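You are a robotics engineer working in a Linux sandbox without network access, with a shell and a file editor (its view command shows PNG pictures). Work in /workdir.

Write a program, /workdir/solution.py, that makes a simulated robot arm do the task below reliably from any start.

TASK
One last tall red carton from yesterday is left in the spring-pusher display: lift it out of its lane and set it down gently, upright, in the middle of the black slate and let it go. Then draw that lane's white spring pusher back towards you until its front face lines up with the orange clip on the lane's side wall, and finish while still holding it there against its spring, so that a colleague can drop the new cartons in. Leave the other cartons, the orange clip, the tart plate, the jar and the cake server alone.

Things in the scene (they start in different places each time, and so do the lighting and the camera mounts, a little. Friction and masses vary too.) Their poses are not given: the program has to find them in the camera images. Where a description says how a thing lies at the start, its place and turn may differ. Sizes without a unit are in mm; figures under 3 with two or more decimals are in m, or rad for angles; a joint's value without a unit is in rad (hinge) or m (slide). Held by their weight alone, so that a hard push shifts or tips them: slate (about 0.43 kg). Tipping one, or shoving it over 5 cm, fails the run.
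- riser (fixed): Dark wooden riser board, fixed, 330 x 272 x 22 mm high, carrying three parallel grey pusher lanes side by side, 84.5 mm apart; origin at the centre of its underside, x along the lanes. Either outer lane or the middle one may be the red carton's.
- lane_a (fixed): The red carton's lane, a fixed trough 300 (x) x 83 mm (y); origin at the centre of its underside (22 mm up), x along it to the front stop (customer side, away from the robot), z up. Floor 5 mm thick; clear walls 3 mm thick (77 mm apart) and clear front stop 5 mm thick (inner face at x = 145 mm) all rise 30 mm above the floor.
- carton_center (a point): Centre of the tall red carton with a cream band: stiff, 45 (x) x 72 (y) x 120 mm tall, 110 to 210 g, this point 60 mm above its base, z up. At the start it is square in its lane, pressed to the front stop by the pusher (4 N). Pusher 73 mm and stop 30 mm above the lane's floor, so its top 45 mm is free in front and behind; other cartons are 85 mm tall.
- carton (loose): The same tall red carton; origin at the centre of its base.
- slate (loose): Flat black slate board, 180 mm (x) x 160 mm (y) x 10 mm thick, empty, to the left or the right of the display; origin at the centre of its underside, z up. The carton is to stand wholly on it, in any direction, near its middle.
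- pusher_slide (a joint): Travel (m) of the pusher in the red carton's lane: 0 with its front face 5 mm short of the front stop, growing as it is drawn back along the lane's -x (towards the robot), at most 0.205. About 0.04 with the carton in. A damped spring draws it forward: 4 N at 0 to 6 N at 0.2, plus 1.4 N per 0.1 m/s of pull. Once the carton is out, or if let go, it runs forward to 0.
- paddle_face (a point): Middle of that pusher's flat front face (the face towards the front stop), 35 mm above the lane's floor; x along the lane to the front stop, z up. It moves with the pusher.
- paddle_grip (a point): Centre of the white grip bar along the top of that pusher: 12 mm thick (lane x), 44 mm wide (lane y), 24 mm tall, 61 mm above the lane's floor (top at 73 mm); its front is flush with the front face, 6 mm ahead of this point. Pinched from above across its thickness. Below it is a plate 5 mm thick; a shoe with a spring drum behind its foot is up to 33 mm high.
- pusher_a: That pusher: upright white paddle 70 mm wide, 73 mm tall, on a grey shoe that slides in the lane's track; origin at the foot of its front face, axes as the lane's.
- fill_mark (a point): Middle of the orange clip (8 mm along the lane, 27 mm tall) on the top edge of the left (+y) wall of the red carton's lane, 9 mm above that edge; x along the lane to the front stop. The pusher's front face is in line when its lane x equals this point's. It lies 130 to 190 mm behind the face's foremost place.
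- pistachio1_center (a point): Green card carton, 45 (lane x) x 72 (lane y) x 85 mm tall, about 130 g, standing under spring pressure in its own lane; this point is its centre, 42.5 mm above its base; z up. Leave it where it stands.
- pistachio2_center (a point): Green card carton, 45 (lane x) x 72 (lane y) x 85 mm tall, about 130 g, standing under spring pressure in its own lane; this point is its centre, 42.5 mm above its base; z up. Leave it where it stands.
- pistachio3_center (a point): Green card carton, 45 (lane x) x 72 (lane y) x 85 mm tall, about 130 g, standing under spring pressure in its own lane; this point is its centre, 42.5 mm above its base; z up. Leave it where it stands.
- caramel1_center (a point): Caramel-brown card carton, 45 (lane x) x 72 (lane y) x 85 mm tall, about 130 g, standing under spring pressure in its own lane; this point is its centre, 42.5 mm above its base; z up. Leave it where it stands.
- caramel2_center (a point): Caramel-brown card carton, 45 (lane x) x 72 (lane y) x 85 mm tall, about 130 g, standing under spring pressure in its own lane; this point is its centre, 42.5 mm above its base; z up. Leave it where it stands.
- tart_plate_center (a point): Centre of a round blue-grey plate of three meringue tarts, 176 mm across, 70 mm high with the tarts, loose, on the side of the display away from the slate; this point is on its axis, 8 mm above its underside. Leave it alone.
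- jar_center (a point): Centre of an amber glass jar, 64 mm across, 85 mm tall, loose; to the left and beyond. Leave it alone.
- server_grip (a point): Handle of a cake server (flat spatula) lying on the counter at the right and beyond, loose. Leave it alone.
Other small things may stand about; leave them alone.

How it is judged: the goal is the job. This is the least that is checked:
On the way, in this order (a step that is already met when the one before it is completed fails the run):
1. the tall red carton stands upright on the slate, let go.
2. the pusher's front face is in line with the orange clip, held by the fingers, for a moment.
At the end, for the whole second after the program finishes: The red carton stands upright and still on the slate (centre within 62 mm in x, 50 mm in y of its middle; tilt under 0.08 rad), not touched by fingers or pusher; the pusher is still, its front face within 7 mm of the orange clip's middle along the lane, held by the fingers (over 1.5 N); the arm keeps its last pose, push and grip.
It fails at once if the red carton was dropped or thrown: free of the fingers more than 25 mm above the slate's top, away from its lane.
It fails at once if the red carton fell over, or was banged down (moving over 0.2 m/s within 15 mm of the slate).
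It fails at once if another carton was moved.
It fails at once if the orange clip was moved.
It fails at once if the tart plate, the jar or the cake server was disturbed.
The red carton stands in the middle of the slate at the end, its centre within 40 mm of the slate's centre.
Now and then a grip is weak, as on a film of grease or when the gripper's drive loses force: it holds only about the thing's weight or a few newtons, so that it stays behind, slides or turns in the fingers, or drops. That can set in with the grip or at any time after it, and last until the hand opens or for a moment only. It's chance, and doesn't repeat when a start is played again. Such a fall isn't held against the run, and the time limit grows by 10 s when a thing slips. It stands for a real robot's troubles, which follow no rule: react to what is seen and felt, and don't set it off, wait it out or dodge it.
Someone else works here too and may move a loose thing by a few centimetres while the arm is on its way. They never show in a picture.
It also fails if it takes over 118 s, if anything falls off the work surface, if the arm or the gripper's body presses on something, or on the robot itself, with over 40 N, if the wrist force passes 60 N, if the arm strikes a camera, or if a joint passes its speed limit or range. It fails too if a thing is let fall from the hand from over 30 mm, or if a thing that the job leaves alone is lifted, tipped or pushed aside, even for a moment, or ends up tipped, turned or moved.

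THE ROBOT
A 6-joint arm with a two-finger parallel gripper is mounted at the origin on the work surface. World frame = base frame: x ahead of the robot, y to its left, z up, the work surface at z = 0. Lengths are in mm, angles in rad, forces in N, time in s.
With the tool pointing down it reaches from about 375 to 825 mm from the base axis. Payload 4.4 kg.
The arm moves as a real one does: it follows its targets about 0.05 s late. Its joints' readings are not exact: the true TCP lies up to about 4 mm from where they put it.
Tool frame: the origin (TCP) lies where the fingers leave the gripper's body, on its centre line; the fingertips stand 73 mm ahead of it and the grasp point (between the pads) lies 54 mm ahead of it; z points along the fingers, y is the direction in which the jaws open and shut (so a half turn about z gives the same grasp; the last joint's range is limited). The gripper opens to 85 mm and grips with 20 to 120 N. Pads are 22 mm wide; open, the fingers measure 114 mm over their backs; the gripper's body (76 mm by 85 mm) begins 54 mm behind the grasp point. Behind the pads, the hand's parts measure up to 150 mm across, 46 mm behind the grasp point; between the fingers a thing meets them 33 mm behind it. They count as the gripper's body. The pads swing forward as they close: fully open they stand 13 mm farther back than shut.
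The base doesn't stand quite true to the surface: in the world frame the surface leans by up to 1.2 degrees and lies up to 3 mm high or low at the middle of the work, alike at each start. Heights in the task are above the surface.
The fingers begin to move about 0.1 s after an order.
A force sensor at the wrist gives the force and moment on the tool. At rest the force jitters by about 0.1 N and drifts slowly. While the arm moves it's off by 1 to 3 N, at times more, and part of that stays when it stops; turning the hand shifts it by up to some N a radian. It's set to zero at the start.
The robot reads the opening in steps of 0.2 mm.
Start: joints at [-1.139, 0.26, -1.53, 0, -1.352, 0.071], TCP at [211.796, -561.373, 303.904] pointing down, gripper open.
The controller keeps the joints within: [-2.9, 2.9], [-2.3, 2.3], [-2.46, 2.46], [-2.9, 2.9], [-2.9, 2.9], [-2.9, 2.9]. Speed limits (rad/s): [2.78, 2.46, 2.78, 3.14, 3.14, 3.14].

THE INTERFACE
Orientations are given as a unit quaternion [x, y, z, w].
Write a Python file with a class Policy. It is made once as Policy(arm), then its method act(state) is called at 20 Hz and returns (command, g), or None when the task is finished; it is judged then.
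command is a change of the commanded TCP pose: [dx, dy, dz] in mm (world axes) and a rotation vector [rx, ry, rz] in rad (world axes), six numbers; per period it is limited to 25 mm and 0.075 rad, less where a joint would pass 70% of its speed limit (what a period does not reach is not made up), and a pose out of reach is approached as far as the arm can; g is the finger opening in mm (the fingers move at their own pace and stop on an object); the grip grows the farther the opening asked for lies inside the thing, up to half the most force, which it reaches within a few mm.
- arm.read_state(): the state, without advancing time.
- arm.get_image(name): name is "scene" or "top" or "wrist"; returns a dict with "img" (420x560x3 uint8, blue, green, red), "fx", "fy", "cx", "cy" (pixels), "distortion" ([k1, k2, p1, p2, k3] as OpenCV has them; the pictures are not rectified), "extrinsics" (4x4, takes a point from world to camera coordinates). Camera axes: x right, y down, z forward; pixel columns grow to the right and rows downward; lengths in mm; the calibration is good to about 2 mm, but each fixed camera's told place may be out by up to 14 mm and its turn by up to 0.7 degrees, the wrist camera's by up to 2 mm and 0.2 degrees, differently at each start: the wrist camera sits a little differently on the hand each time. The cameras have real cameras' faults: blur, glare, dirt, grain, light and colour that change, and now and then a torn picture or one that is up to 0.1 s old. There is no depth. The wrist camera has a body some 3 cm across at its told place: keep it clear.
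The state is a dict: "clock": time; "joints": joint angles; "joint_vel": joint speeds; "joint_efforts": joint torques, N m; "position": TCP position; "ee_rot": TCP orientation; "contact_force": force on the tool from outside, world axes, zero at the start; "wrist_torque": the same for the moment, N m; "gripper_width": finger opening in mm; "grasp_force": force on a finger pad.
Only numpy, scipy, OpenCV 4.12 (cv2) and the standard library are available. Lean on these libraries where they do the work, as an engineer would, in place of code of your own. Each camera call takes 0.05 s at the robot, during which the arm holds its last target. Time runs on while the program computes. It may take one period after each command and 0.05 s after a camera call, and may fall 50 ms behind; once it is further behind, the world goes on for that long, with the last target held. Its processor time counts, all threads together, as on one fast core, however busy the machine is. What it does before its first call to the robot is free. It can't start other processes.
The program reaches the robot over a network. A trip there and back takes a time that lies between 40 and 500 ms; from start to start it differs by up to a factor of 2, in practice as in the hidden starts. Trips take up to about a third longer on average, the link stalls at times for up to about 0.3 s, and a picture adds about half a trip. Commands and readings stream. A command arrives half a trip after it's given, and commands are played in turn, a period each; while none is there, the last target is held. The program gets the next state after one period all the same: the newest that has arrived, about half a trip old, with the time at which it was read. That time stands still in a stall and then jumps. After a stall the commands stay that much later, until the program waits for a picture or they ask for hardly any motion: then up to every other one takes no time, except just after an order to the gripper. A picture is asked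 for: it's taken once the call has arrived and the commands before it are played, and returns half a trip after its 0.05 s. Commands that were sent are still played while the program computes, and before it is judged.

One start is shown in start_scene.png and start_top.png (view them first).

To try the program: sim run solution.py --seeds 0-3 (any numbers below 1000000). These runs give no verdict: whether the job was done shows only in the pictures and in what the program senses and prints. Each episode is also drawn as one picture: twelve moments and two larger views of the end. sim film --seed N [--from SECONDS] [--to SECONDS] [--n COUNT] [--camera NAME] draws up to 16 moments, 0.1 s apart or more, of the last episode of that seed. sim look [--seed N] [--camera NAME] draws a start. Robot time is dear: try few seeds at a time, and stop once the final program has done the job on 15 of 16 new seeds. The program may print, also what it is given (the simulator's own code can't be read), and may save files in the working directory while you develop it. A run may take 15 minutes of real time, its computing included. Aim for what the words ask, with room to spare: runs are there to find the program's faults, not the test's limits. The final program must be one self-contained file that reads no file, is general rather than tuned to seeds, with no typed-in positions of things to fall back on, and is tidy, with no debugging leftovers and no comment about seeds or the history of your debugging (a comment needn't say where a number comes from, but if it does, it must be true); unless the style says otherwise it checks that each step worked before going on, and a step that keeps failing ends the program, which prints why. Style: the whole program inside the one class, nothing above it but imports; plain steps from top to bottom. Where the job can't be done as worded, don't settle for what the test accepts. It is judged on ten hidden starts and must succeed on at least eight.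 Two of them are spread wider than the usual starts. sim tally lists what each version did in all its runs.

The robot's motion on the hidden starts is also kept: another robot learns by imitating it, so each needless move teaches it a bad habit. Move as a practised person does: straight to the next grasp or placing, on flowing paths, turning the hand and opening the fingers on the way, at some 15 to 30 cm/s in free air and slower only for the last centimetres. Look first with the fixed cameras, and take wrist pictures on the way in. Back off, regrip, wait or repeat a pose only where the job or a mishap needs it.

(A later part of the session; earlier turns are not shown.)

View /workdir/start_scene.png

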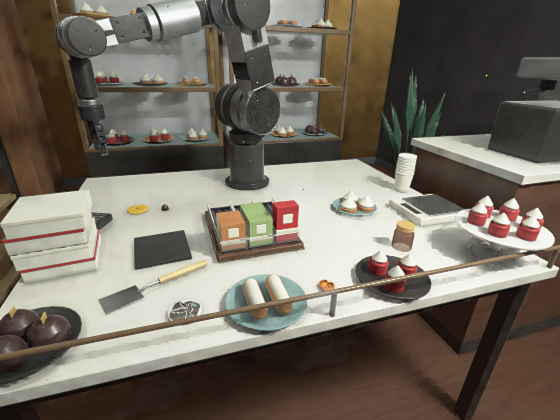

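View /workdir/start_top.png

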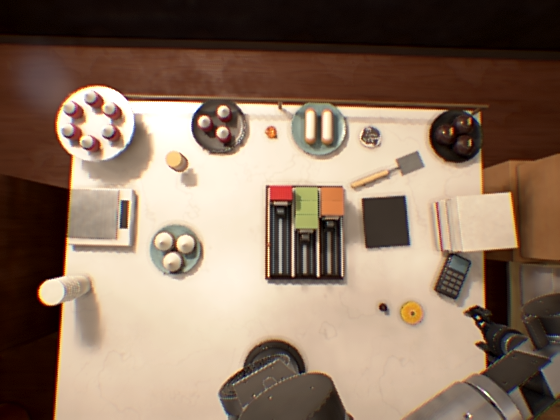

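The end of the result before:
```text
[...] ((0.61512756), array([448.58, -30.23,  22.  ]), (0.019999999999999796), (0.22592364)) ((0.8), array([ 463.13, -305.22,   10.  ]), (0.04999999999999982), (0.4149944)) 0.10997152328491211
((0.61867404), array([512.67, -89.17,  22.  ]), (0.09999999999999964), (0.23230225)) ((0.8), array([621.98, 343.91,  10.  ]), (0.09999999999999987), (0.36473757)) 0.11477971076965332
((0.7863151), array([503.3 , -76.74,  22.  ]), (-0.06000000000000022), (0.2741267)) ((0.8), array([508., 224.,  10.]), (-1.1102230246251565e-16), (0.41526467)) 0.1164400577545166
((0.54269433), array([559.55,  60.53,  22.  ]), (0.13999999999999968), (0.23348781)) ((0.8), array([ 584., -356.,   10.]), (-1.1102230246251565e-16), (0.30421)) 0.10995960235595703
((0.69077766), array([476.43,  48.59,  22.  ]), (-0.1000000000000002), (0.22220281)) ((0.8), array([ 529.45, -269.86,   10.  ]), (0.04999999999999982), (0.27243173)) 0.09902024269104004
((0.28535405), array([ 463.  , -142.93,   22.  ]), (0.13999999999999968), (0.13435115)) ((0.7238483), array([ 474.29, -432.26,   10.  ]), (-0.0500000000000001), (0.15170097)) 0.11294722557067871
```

```bash
cd /workdir; cat > probe2.py <<'E'
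import numpy as np, cv2, pickle, os
from scipy.spatial.transform import Rotation as R
def project(c,P):
    E=c['extrinsics'];q=np.asarray(P,float)@E[:3,:3].T+E[:3,3]
    x,y=q[...,0]/q[...,2],q[...,1]/q[...,2];r=x*x+y*y;k1,k2,p1,p2,k3=c['distortion']
    f=1+r*(k1+r*(k2+r*k3))
    return np.stack([c['fx']*x*f+c['cx'],c['fy']*y*f+c['cy']],-1)
E
sed -n '/^def rot/,/^np.set_print/p' t2.py >> probe2.py
cat >> probe2.py <<'E'
class Policy:
    def __init__(s,arm): s.arm=arm; s.gen=None; s.log=[]
    def act(s,st):
        s.st=st
        if s.gen is None:
            s.p=st['position'].copy(); s.R=R.from_quat(st['ee_rot']); s.g=85; s.gen=s.run()
        s.log.append((st,s.p.copy()))
        return next(s.gen,None)
    def move(s,p,yaw,T):
        R1=R.from_matrix(rot(yaw)@np.array([[0,-1,0],[-1,0,0],[0,0,-1.]]))
        p0,R0=s.p.copy(),s.R; rv=(R1*R0.inv()).as_rotvec(); n=int(T*20)
        for i in range(1,n+1):
            u=i/n;u=u*u*(3-2*u)
            q=p0+(p-p0)*u; Q=R.from_rotvec(rv*u)*R0
            cmd=np.r_[q-s.p,(Q*s.R.inv()).as_rotvec()]; s.p,s.R=q,Q
            yield cmd,s.g
    def run(s):
        out={}
        c=out['top']=s.arm.get_image('top')
        _,o,a,_=find_rect(c,np.array([560,0,22.]),(250,400),(330,272),4,np.arange(-.5,.51,.04))
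        im=c['img'].astype(np.float32); red=(im[...,2]-im[...,1])/(im[...,2]+im[...,1]+20)
        I,J=np.mgrid[-12:13:4,-24:25:4]
        sc=[sample(c,red,o+np.stack([I+122.5,J+y,0*I+125],-1)@rot(a).T).mean() for y in(-84.5,0,84.5)]
        print(sc); o=o+rot(a)@[0,84.5*(np.argmax(sc)-1),0]; out['o']=o;out['a']=a
        yield from s.move(o+rot(a)@[70,-10,270],a,3)
        for i in range(2): yield np.zeros(6),85
        out['w1']=s.arm.get_image('wrist'); out['s1']=s.arm.read_state()
        out['w2']=s.arm.get_image('wrist'); out['s2']=s.arm.read_state()
        s.g=68
        yield from s.move(o+rot(a)@[122,0,225],a,.8)
        for i in range(4): yield np.zeros(6),s.g
        out['w3']=s.arm.get_image('wrist'); out['s3']=s.arm.read_state()
        out['log']=s.log
        k=len([f for f in os.listdir('d') if f.startswith('q')])
        pickle.dump(out,open('d/q%d_%d.pkl'%(k,int(out['top']['img'].sum())%1000),'wb'))
E
sim run probe2.py --seeds 0-5; cat > m2.py <<'E'
import pickle,glob,cv2,numpy as np
fs=sorted(glob.glob('d/q*.pkl'),key=lambda f:int(f[3:].split('_')[0]))
Q=[pickle.load(open(f,'rb')) for f in fs]
if __name__=='__main__':
    im=[d[n]['img'] for n in ['w1','w3'] for d in Q]
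    cv2.imwrite('o.png',np.vstack([np.hstack(im[i:i+3]) for i in range(0,12,3)]))
E
python3 m2.py
```

View /workdir/o.png

```text
seed 0: ran (8.32 s, 0.06 s of it while the program computed)
  peaks (forces smoothed over 0.04 s; joint_speed as a share of its limit): {'wrist_N': 1.37, 'joint_speed': 0.18}
  printed:
    [np.float32(0.4704888), np.float32(0.0074844197), np.float32(0.1855557)]
seed 1: ran (8.37 s)
  peaks (forces smoothed over 0.04 s; joint_speed as a share of its limit): {'wrist_N': 0.95, 'joint_speed': 0.33}
  printed:
    [np.float32(-0.045071404), np.float32(0.49109483), np.float32(0.18145071)]
seed 2: ran (8.0 s)
  peaks (forces smoothed over 0.04 s; joint_speed as a share of its limit): {'wrist_N': 1.07, 'joint_speed': 0.19}
  printed:
    [np.float32(0.56429553), np.float32(0.21916243), np.float32(-0.044669677)]
seed 3: ran (8.41 s)
  peaks (forces smoothed over 0.04 s; joint_speed as a share of its limit): {'wrist_N': 0.77, 'joint_speed': 0.22}
  printed:
    [np.float32(0.51221794), np.float32(0.0121191265), np.float32(0.22296889)]
seed 4: ran (7.84 s)
  peaks (forces smoothed over 0.04 s; joint_speed as a share of its limit): {'wrist_N': 1.35, 'joint_speed': 0.27}
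  printed:
    [np.float32(0.65640754), np.float32(0.22680815), np.float32(-0.02591445)]
seed 5: ran (9.06 s, 0.05 s of it while the program computed)
  peaks (forces smoothed over 0.04 s; joint_speed as a share of its limit): {'wrist_N': 0.89, 'joint_speed': 0.33}
  printed:
    [np.float32(-0.059902873), np.float32(0.16860342), np.float32(0.41642752)]
seed 0 drawn, picture: /workdir/pics/film_18_0.png
seed 1 drawn, picture: /workdir/pics/film_18_1.png
seed 2 drawn, picture: /workdir/pics/film_18_2.png
seed 3 drawn, picture: /workdir/pics/film_18_3.png
seed 4 drawn, picture: /workdir/pics/film_18_4.png
seed 5 drawn, picture: /workdir/pics/film_18_5.png
6 run
```

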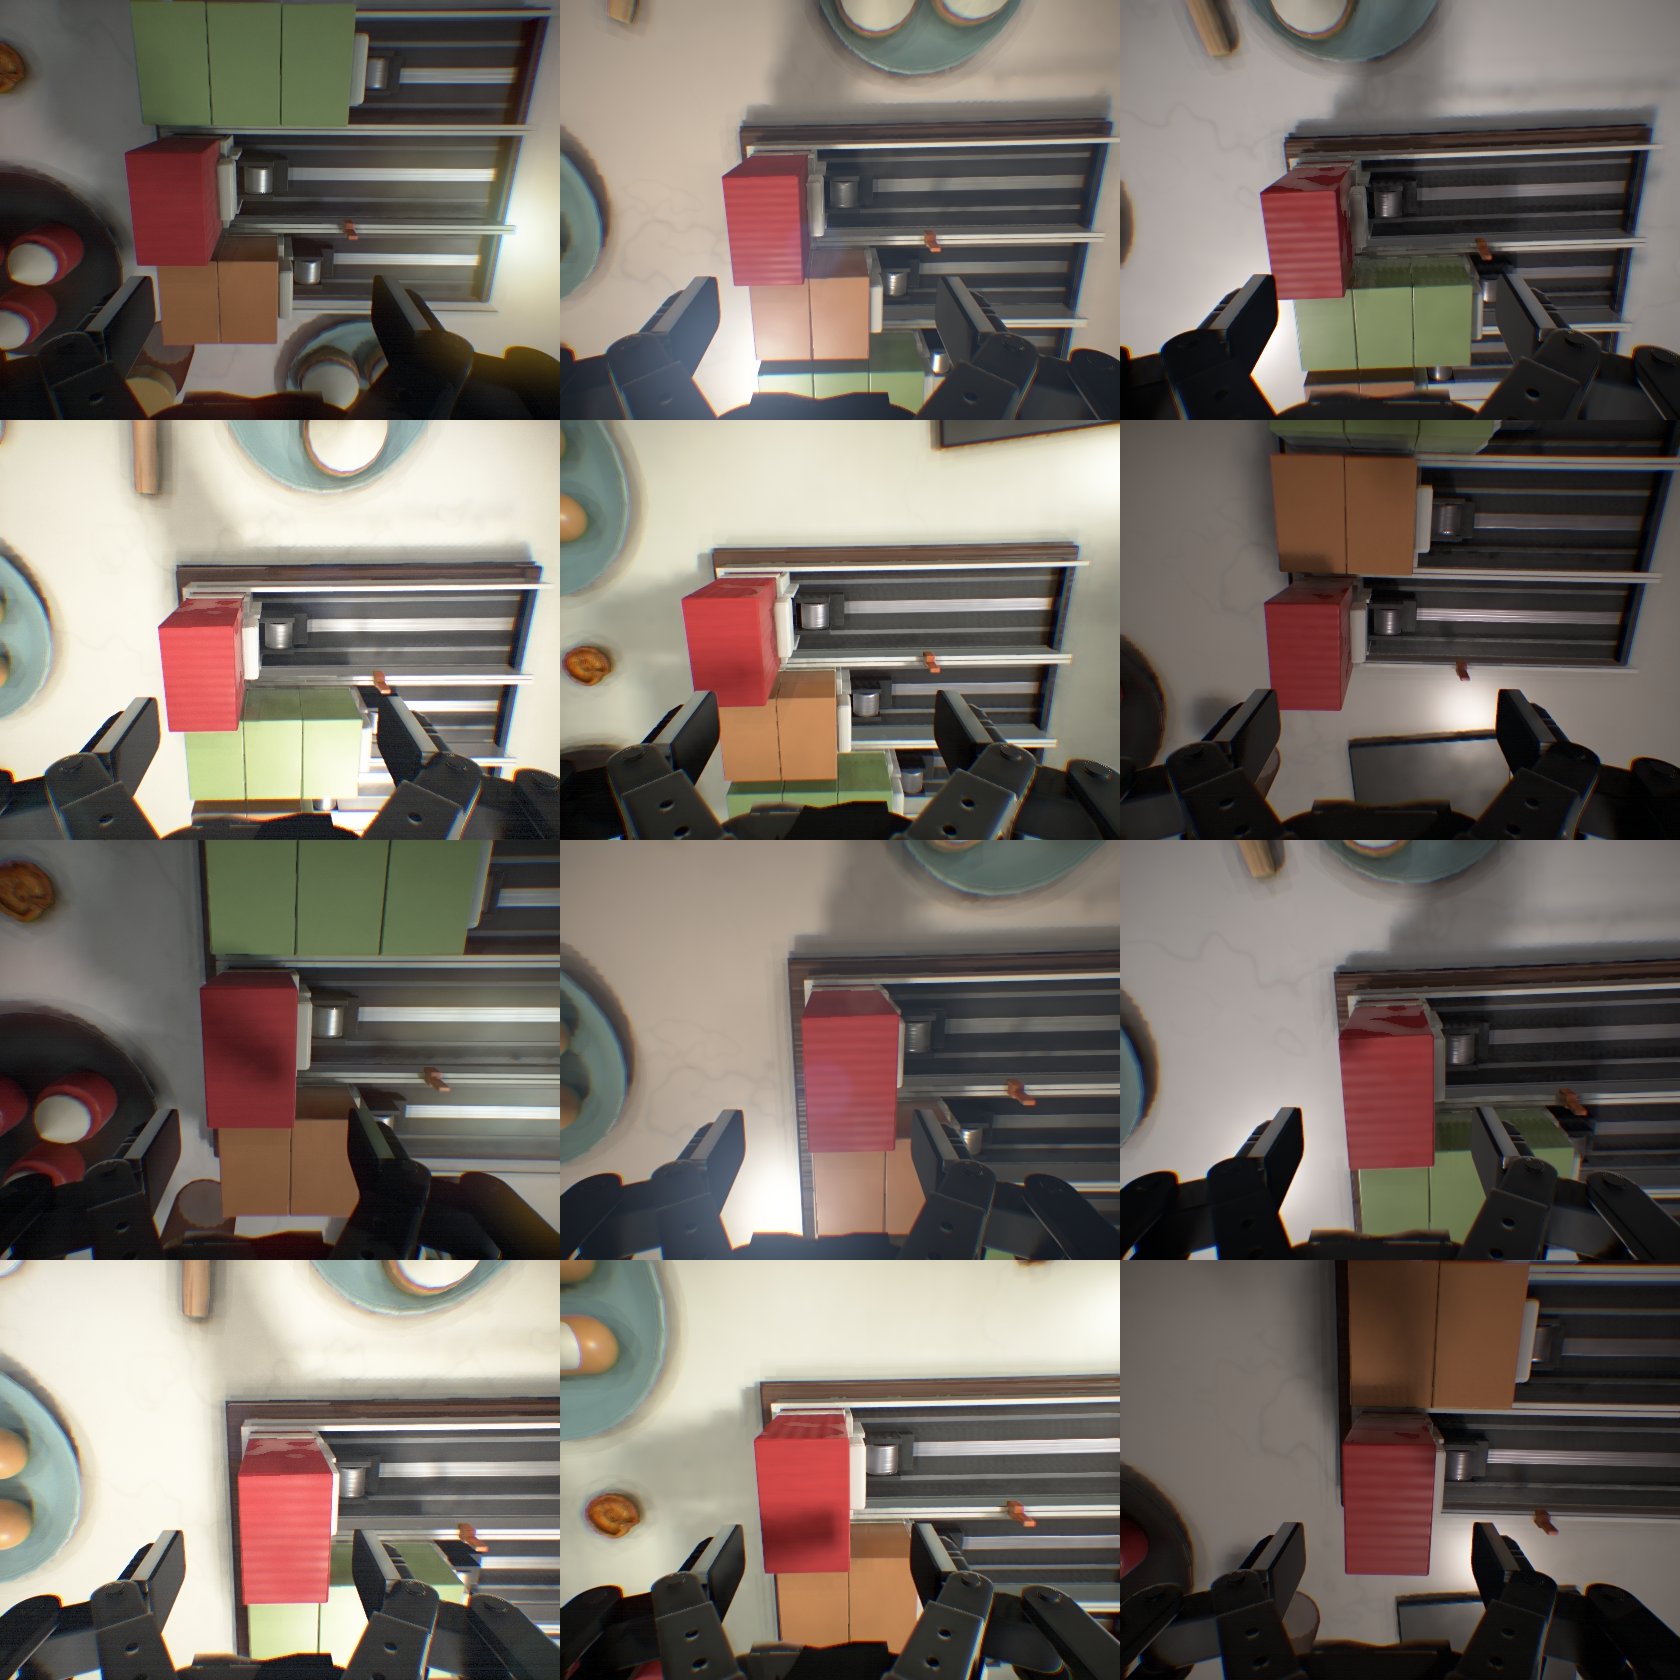

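```bash
cd /workdir; cat > t3.py <<'E'
from m2 import *
im=[cv2.resize(Q[i]['w1']['img'][60:340,100:560],None,fx=3.4,fy=3.4,interpolation=cv2.INTER_CUBIC) for i in (4,0)]
cv2.imwrite('o.png',np.vstack(im))
from scipy.spatial.transform import Rotation as R
np.set_printoptions(precision=2,suppress=True,linewidth=200)
for q in Q:
  for k in '123':
    T=np.linalg.inv(q['w'+k]['extrinsics']);s=q['s'+k];r=R.from_quat(s['ee_rot'])
    print(k,T[:3,3],r.inv().apply(T[:3,3]-s['position']),s['clock'],s['contact_force'],s['gripper_width'])
for st,p in Q[0]['log'][::3]: print(st['clock'],st['position'],p,st['contact_force'],st['gripper_width'],st['joints'])
E
python3 t3.py
```

View /workdir/o.png

```text
1 [603.14  57.16 362.08] [ 72.76   3.96 -70.01] 4.3167 [-0.11 -0.1  -0.07] 85.008
2 [602.91  56.78 362.03] [ 72.81   4.19 -69.75] 5.025 [-0.25  0.03 -0.04] 85.008
3 [656.18  65.18 316.87] [ 72.85   4.36 -66.53] 6.85 [-0.13  0.03 -0.09] 68.08
1 [ 538.99 -272.93  361.08] [ 73.01   3.66 -69.81] 4.1833 [-0.12 -0.14  0.2 ] 85.008
2 [ 538.23 -273.02  361.19] [ 72.83   4.18 -69.78] 4.7333 [0.17 0.03 0.28] 85.008
3 [ 590.4  -259.94  314.98] [ 72.76   4.37 -66.05] 6.475 [0.01 0.09 0.15] 68.08
1 [ 487.29 -238.84  361.57] [ 72.81   4.21 -69.99] 4.3583 [-0.01 -0.33 -0.07] 85.008
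2 [ 487.27 -239.15  361.51] [ 72.7   4.8 -68.9] 5.075 [ 0.28 -0.42 -0.26] 85.008
3 [ 540.91 -232.69  316.48] [ 72.81   4.36 -66.68] 6.8667 [-0.08 -0.03 -0.28] 68.08
1 [ 562.77 -289.38  360.63] [ 72.85   4.1  -69.77] 4.3417 [ 0.12 -0.04 -0.12] 85.008
2 [ 562.54 -289.62  361.88] [ 72.84   4.18 -68.96] 5.0917 [ 0.13  0.08 -0.2 ] 85.008
3 [ 613.51 -272.51  315.08] [ 72.74   4.35 -66.09] 6.8167 [ 0.19 -0.04 -0.23] 68.08
1 [ 584.14 -100.39  361.39] [ 72.81   4.14 -69.75] 3.9667 [ 0.03  0.19 -0.06] 85.008
2 [ 583.96 -100.7   361.58] [ 72.82   4.2  -69.76] 4.775 [ 0.09  0.13 -0.21] 85.008
3 [637.24 -94.34 316.53] [ 72.87   4.32 -67.31] 6.3917 [ 0.05 -0.01  0.13] 68.08
1 [518.14  30.79 361.87] [ 72.81   4.21 -69.73] 4.6167 [ 0.21 -0.    0.11] 85.008
2 [518.27  30.5  362.07] [ 72.81   4.2  -69.76] 5.5667 [ 0.1  -0.37  0.1 ] 85.008
3 [571.06  39.4  318.08] [ 72.81   4.21 -69.75] 7.4833 [ 0.11 -0.1   0.12] 68.08
0.0 [ 211.71 -561.15  303.32] [ 211.71 -561.15  303.32] [0. 0. 0.] 85.37599999999999 [-1.14  0.26 -1.53  0.   -1.35  0.07]
0.625 [ 211.71 -561.15  303.33] [ 214.59 -556.14  303.24] [ 0.18  0.13 -0.17] 85.37599999999999 [-1.14  0.26 -1.53  0.   -1.35  0.07]
0.7583 [ 211.71 -561.15  303.32] [ 222.83 -541.82  303.  ] [-0.25  0.12 -0.07] 85.37599999999999 [-1.14  0.26 -1.53  0.   -1.35  0.07]
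0.9417 [ 211.71 -561.14  303.32] [ 235.82 -519.22  302.63] [ 0.03  0.14 -0.02] 85.37599999999999 [-1.14  0.26 -1.53  0.   -1.35  0.07]
1.0583 [ 211.95 -561.09  303.9 ] [ 252.99 -489.37  302.14] [-0.27 -0.34  0.04] 85.008 [-1.14  0.26 -1.53  0.   -1.35  0.07]
1.1583 [ 212.61 -560.95  305.62] [ 273.73 -453.3   301.55] [-0.81 -0.68 -0.35] 85.008 [-1.14  0.26 -1.53  0.   -1.35  0.08]
1.3417 [ 220.7  -546.94  303.69] [ 297.44 -412.06  300.87] [ 0.35 -0.59  0.54] 85.008 [-1.11  0.23 -1.56  0.   -1.35  0.11]
1.4833 [ 232.54 -524.01  302.35] [ 323.53 -366.68  300.13] [0.33 0.27 0.16] 85.008 [-1.08  0.19 -1.61  0.   -1.34  0.15]
1.6583 [ 252.26 -490.26  304.03] [ 351.41 -318.2   299.33] [-0.68  1.03 -0.69] 85.008 [-1.02  0.13 -1.68  0.   -1.33  0.23]
1.725 [ 260.99 -475.07  304.  ] [ 380.49 -267.64  298.5 ] [-1.28 -0.55 -0.06] 85.008 [-0.99  0.11 -1.7   0.   -1.33  0.27]
1.9583 [ 296.02 -412.99  302.94] [ 410.15 -216.05  297.66] [-0.06 -0.15 -0.42] 85.008 [-0.86  0.02 -1.8   0.   -1.32  0.43]
2.1083 [ 321.81 -367.58  302.65] [ 439.82 -164.45  296.81] [-0.96  0.55 -0.46] 85.008 [-0.76 -0.03 -1.85  0.   -1.32  0.55]
2.2667 [ 350.97 -316.24  302.28] [ 468.89 -113.9   295.98] [ 1.18 -0.12  0.94] 85.008 [-0.64 -0.08 -1.89  0.   -1.32  0.7 ]
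2.3583 [ 368.49 -285.39  302.  ] [496.77 -65.41 295.19] [-0.25  0.12  0.72] 85.008 [-0.57 -0.1  -1.91  0.   -1.32  0.8 ]
2.5917 [ 413.77 -204.84  301.2 ] [522.87 -20.03 294.44] [0.43 1.11 0.2 ] 85.008 [-0.37 -0.11 -1.92  0.   -1.32  1.04]
2.7167 [ 434.77 -160.8   298.72] [546.58  21.21 293.77] [ 0.04 -1.31  0.65] 85.008 [-0.26 -0.1  -1.92  0.   -1.32  1.17]
2.85 [ 459.78 -115.97  298.01] [567.32  57.27 293.18] [ 0.52 -0.14  0.05] 85.008 [-0.16 -0.07 -1.89  0.   -1.31  1.3 ]
3.025 [492.61 -59.93 296.96] [584.48  87.12 292.69] [ 0.07 -1.04 -0.16] 85.008 [-0.03 -0.01 -1.84  0.   -1.31  1.45]
3.1833 [519.89 -12.8  295.54] [597.48 109.73 292.32] [-0.14 -0.14 -0.4 ] 85.008 [ 0.06  0.06 -1.77  0.   -1.31  1.57]
3.325 [543.07  25.52 294.77] [605.71 124.05 292.08] [-0.47  0.59 -0.81] 85.008 [ 0.13  0.12 -1.71  0.   -1.31  1.66]
3.45 [562.01  55.74 294.21] [608.59 129.05 292.  ] [-0.23  0.5   0.81] 85.008 [ 0.17  0.17 -1.65  0.   -1.31  1.72]
5.075 [608.43 129.38 292.15] [609.18 129.15 291.49] [-0.19  0.08 -0.02] 85.008 [ 0.28  0.33 -1.47 -0.   -1.34  1.87]
5.325 [608.43 129.41 292.16] [616.75 130.45 284.97] [-0.24 -0.13  0.1 ] 85.008 [ 0.28  0.33 -1.47 -0.   -1.34  1.87]
5.4917 [608.57 128.72 292.17] [629.82 132.7  273.7 ] [ 0.01 -0.09 -0.14] 85.008 [ 0.28  0.33 -1.47 -0.   -1.34  1.87]
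5.6083 [608.6  128.54 292.16] [644.27 135.18 261.24] [-0.23 -0.03  0.03] 85.008 [ 0.28  0.33 -1.47 -0.   -1.34  1.87]
5.7833 [611.98 129.05 293.05] [655.96 137.19 251.15] [-0.26  0.09 -0.09] 69.368 [ 0.28  0.33 -1.47 -0.   -1.34  1.87]
5.9333 [624.59 131.44 284.79] [660.78 138.01 247.  ] [-0.19 -0.09  0.31] 68.08 [ 0.27  0.37 -1.44 -0.   -1.33  1.87]
6.0833 [639.57 133.88 265.14] [660.78 138.01 247.  ] [ 0.85 -0.61  0.14] 68.08 [ 0.27  0.43 -1.4  -0.   -1.32  1.87]
```

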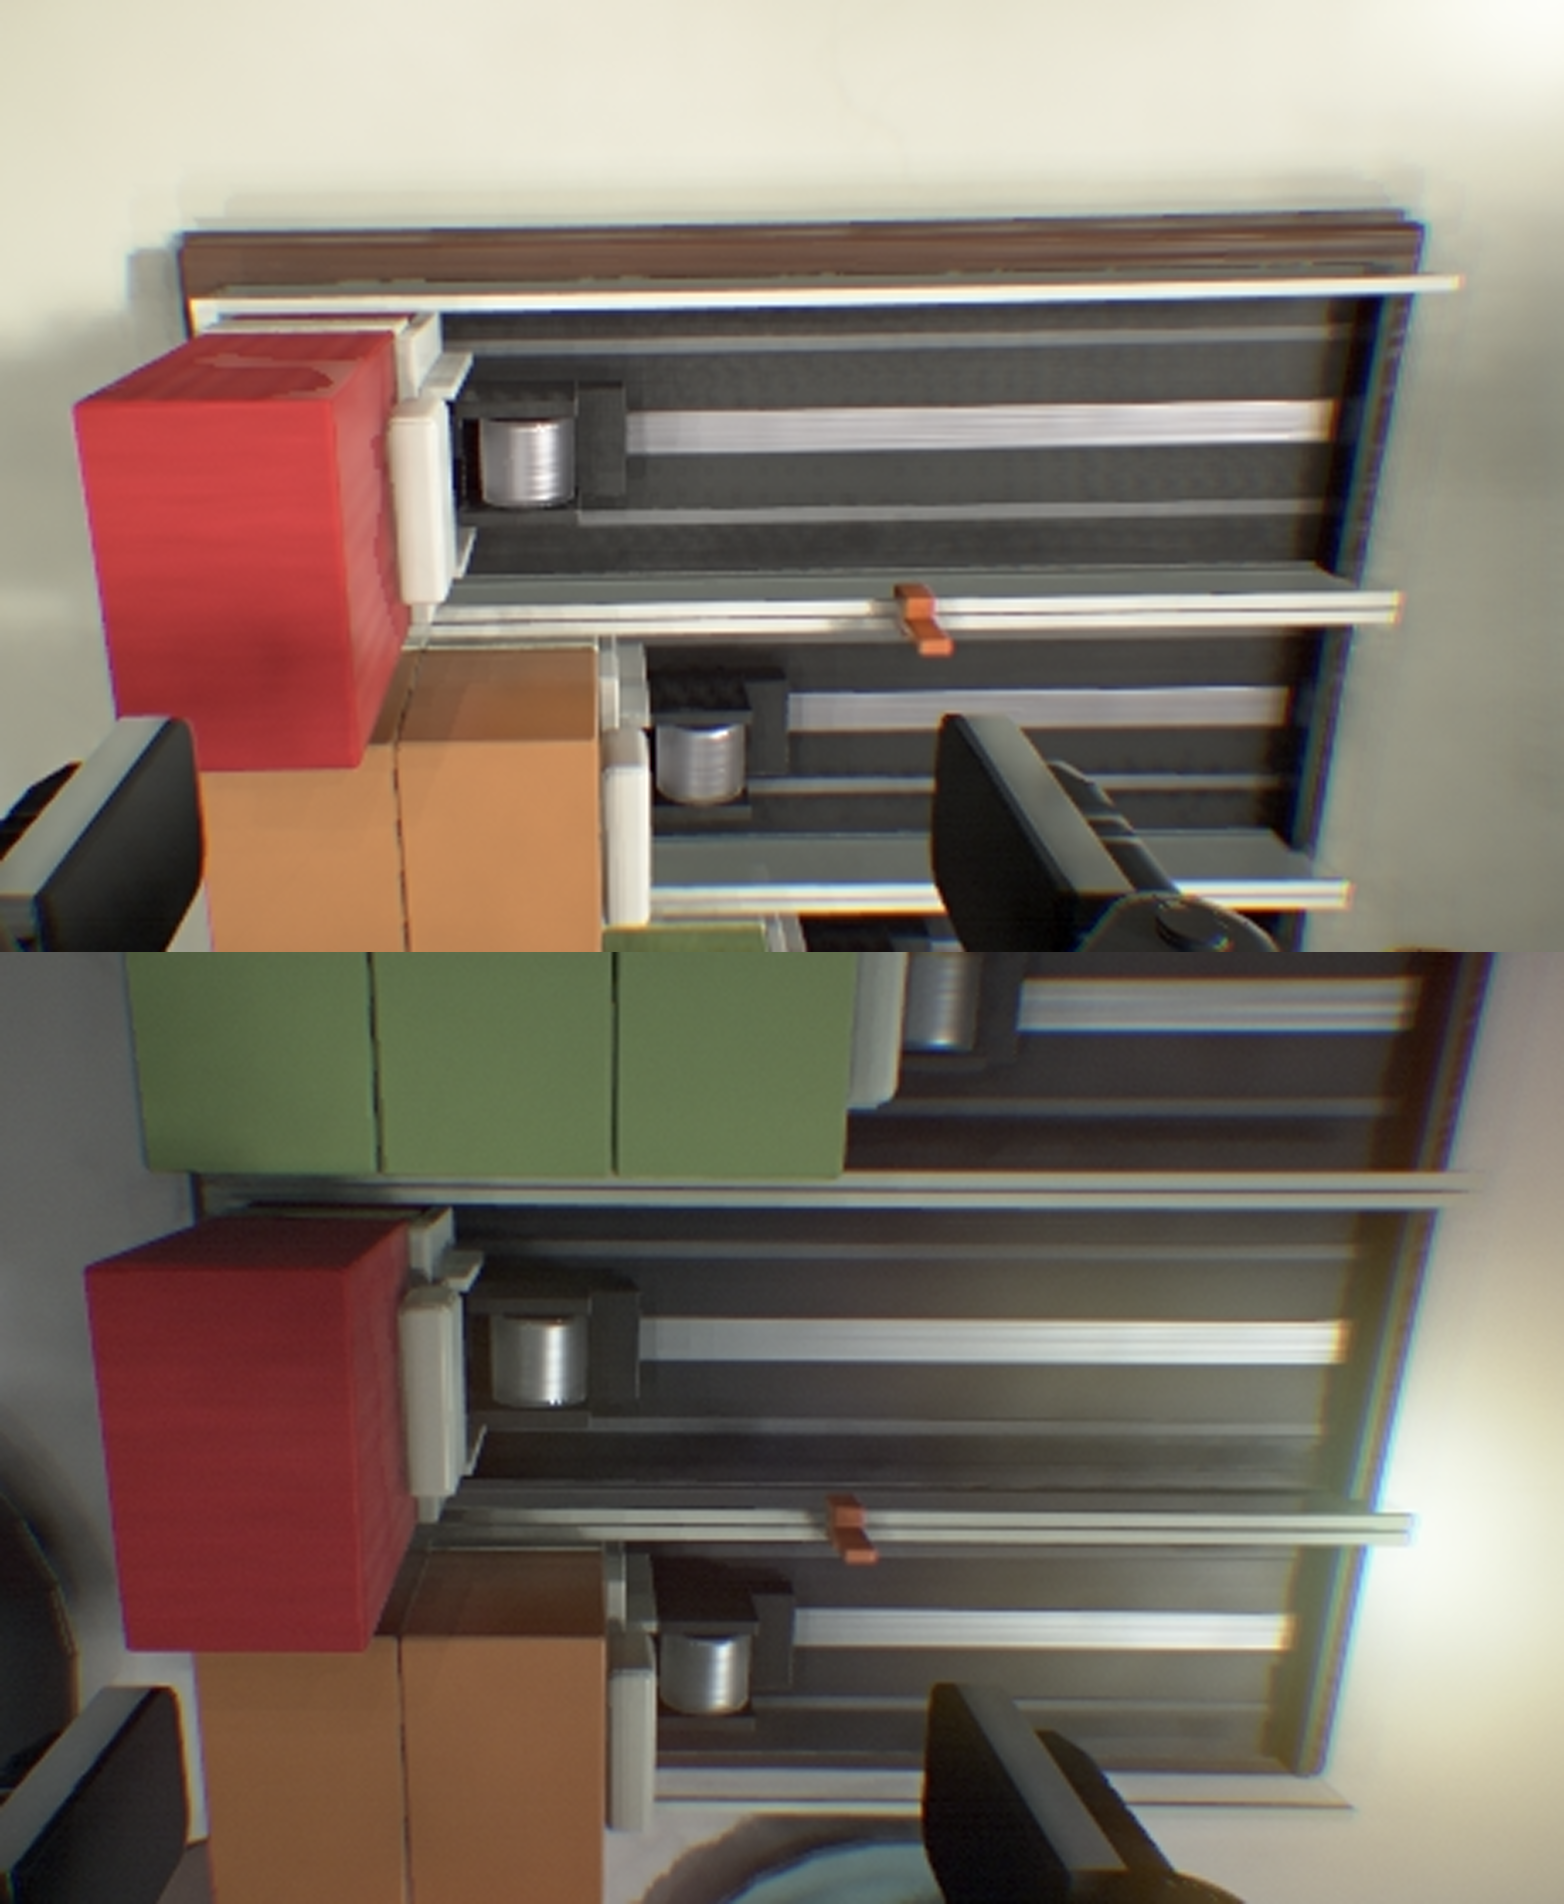

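```bash
cd /workdir; cat > t4.py <<'E'
from m2 import *
from probe2 import project,rot,sample,find_rect
from scipy.spatial.transform import Rotation as R
from scipy.optimize import least_squares
from scipy import ndimage
import time
np.set_printoptions(precision=2,suppress=True,linewidth=200)
def W(p,P): return p[:3]+np.asarray(P,float)@R.from_euler('xyz',p[3:]).as_matrix().T
def redness(c):
    b,g,r=cv2.split(cv2.GaussianBlur(c['img'].astype(np.float32),(0,0),.7)); return (r-2*g+b)/(r+g+b+30)
def fit(c,p,idx,draw=None):
    red=redness(c); grey=np.log(c['img'][...,1].astype(np.float32)+20)
    I,J=np.mgrid[-70:71,-85:86]
    v=sample(c,red,W(p,np.stack([122.5+I,J,0*I+147],-1)))
    lab,n=ndimage.label(cv2.blur(v,(3,3))>.5*cv2.blur(v,(45,25)).max())
    m=lab==np.bincount(lab.ravel())[1:].argmax()+1
    fx=I[m.sum(1)>20].max();fy=J[:,m.sum(0)>15].max()
    p=p.copy();p[:3]=W(p,[fx-22.5,fy-36,0])
    X,Y=np.eye(3)[:2]
    F=[]
    for y in range(-27,28,9): F.append(([145,y,147],Y,X,red,0))
    for x in range(107,139,8): F.append(([x,36,147],X,Y,red,0))
    for y in range(-27,28,9): F.append(([100,y,147],Y,-X,grey,-1))
    for x in range(107,139,8): F.append(([x,-36,147],X,-Y,grey,-1))
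    for k in range(3):
        y=(k-idx)*84.5
        for x in range(-130,40 if k==idx else -50,15): F.append(([x,y,27],X,Y,grey,12))
    for k in range(4):
        y=(k-idx-.5)*84.5+[2.25,0,0,-2.25][k]
        for x in range(-130,0,15): F.append(([x,y,57],X,Y,grey,[3,7.5,7.5,3][k]))
    p0=p.copy();p0[2:5]=0
    for reach in (9,4,3):
        obs=[]
        t=np.arange(-reach-12,reach+12.01,.25)
        for P,al,ac,ch,w in F:
            pts=np.array(P)+t[:,None,None]*ac+np.linspace(-4,4,7)[:,None]*al
            uv=project(c,W(p,pts))
            mid=uv[len(t)//2,3]
            if not(10<mid[0]<550 and 10<mid[1]<(262 if P[2]<100 else 330)): continue
            pr=cv2.remap(ch,uv.astype(np.float32),None,cv2.INTER_LINEAR,borderMode=cv2.BORDER_REPLICATE).mean(1)
            d=ndimage.gaussian_filter1d(pr,2.5,order=1)
            if w>0:
                h=int(round(w*2)); a,b=np.roll(d,h),-np.roll(d,-h); s=a+b+np.minimum(a,b)
            else: s=-d if w==0 else abs(d)
            s[abs(t)>reach]=-9; i=s.argmax()
            if abs(t[i])>=reach: continue
            obs.append((P,al,uv[i,3],w))
        P,A,U,Wd=map(np.array,zip(*obs))
        def res(q):
            a=project(c,W(q,P));b=project(c,W(q,P+A))-a; b/=np.linalg.norm(b,axis=1)[:,None]
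            e=U-a
            return np.r_[b[:,0]*e[:,1]-b[:,1]*e[:,0],(q-p0)[2:5]/[10,.05,.05]]
        sol=least_squares(res,p,loss='cauchy',f_scale=reach/6,x_scale=[1,1,1,.005,.005,.005],max_nfev=25);p=sol.x
    e=sol.fun[:-3]
    if 0: print([(w,e[Wd==w].mean().round(2),e[Wd==w].std().round(2)) for w in np.unique(Wd)])
    b,g,r=cv2.split(c['img'].astype(np.float32)); o=(r-g)/(r+g+30)
    xs=np.arange(-75,35,.5);I,J=np.meshgrid(xs,np.arange(56,78.),indexing='ij')
    pr=sample(c,o,W(p,np.stack([I,0*I+40,J],-1))).mean(1)
    s=ndimage.gaussian_filter1d(pr,5)-ndimage.median_filter(pr,81);clip=xs[s.argmax()]
    if draw is not None:
        im=cv2.resize(c['img'],None,fx=1.5,fy=1.5)
        for u,x in zip(U,e): cv2.circle(im,tuple(((u+.5)*1.5).astype(int)),2,(0,255,0) if abs(x)<1 else (255,0,0),-1)
        for z in(52.5,79.5): cv2.circle(im,tuple(((project(c,W(p,[clip,40,z]))+.5)*1.5).astype(int)),2,(255,255,0),-1)
        draw.append(im)
    return p,(abs(e)<1).sum(),len(e),clip,s.max()
dr=[]
for q in Q:
    _,o,a,_=find_rect(q['top'],np.array([560,0,22.]),(250,400),(330,272),4,np.arange(-.5,.51,.04))
    idx=int(round((rot(a).T@(q['o']-o))[1]/84.5))+1
    p=np.r_[q['o'][:2],0,0,0,a];print(p,idx)
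    for k in '123':
        t=time.time();r=fit(q['w'+k],p,idx,dr if k=='1' else None)
        print('  ',W(r[0],[122.5,0,147]),r[0][2].round(1),np.degrees(r[0][3:]),*r[1:],round(time.time()-t,2))
cv2.imwrite('o.png',np.vstack([np.hstack(dr[i:i+2]) for i in (0,2,4)]))
E
python3 t4.py
```

View /workdir/o.png

```text
[538.8  140.45   0.     0.     0.    -0.02] 1
   [672.32 122.87 144.1 ] -1.2 [-0.66  0.77 -1.49] 72 72 -5.5 0.19604218 0.07
   [672.29 122.77 144.15] -1.2 [-0.62  0.77 -1.49] 70 72 -5.5 0.19066443 0.07
   [670.8  122.52 145.15] -1.0 [-0.66  0.41 -1.55] 41 45 -4.0 0.14261422 0.06
[ 467.49 -194.4     0.      0.      0.      0.06] 0
   [ 579.85 -190.33  145.5 ] 0.9 [-0.76  1.09  4.83] 51 52 0.0 0.162858 0.06
   [ 579.83 -190.35  145.5 ] 1.1 [-0.78  1.17  4.84] 52 52 0.5 0.16236034 0.05
   [ 579.3  -190.1   145.76] 1.6 [-0.89  1.32  4.85] 30 35 2.0 0.17048803 0.06
[ 426.6  -152.78    0.      0.      0.     -0.06] 0
   [ 550.77 -152.93  146.25] 1.2 [-0.74  0.9  -1.19] 50 51 -7.0 0.20200695 0.05
   [ 550.77 -152.93  146.15] 1.2 [-0.67  0.94 -1.16] 49 52 -7.0 0.19335184 0.05
   [ 549.57 -154.04  148.21] 1.8 [-0.52  0.29 -1.45] 33 37 -7.5 0.1734387 0.06
[ 485.55 -217.01    0.      0.      0.      0.14] 0
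   [ 596.91 -186.08  147.87] 1.9 [-0.55  0.46  8.64] 46 52 -14.0 0.15420306 0.06
   [ 597.   -185.87  147.61] 1.8 [-0.52  0.56  8.72] 46 52 -14.0 0.1505748 0.06
   [ 596.98 -186.3   150.5 ] 4.0 [-0.59  0.23  8.71] 25 27 -13.5 0.17052224 0.05
[523.08 -14.31   0.     0.     0.    -0.06] 0
   [658.23 -23.52 144.97] -1.6 [-0.49  0.19 -2.46] 51 52 -26.5 0.21365991 0.06
   [658.1  -23.75 145.25] -1.6 [-0.44  0.09 -2.5 ] 51 52 -26.0 0.22522056 0.06
   [657.82 -23.45 144.59] -1.3 [-0.53  0.49 -2.39] 40 43 -25.0 0.19987562 0.05
[454.27 114.64   0.     0.     0.    -0.02] 2
   [577.25 113.07 145.54] -1.4 [-0.18  0.05 -2.62] 61 66 8.0 0.2105237 0.07
   [577.31 114.22 145.67] -1.3 [-0.67 -0.01 -2.55] 60 66 8.0 0.20949654 0.07
   [577.53 114.94 144.1 ] -1.7 [-0.95  0.57 -2.5 ] 43 46 8.5 0.22075266 0.07
```

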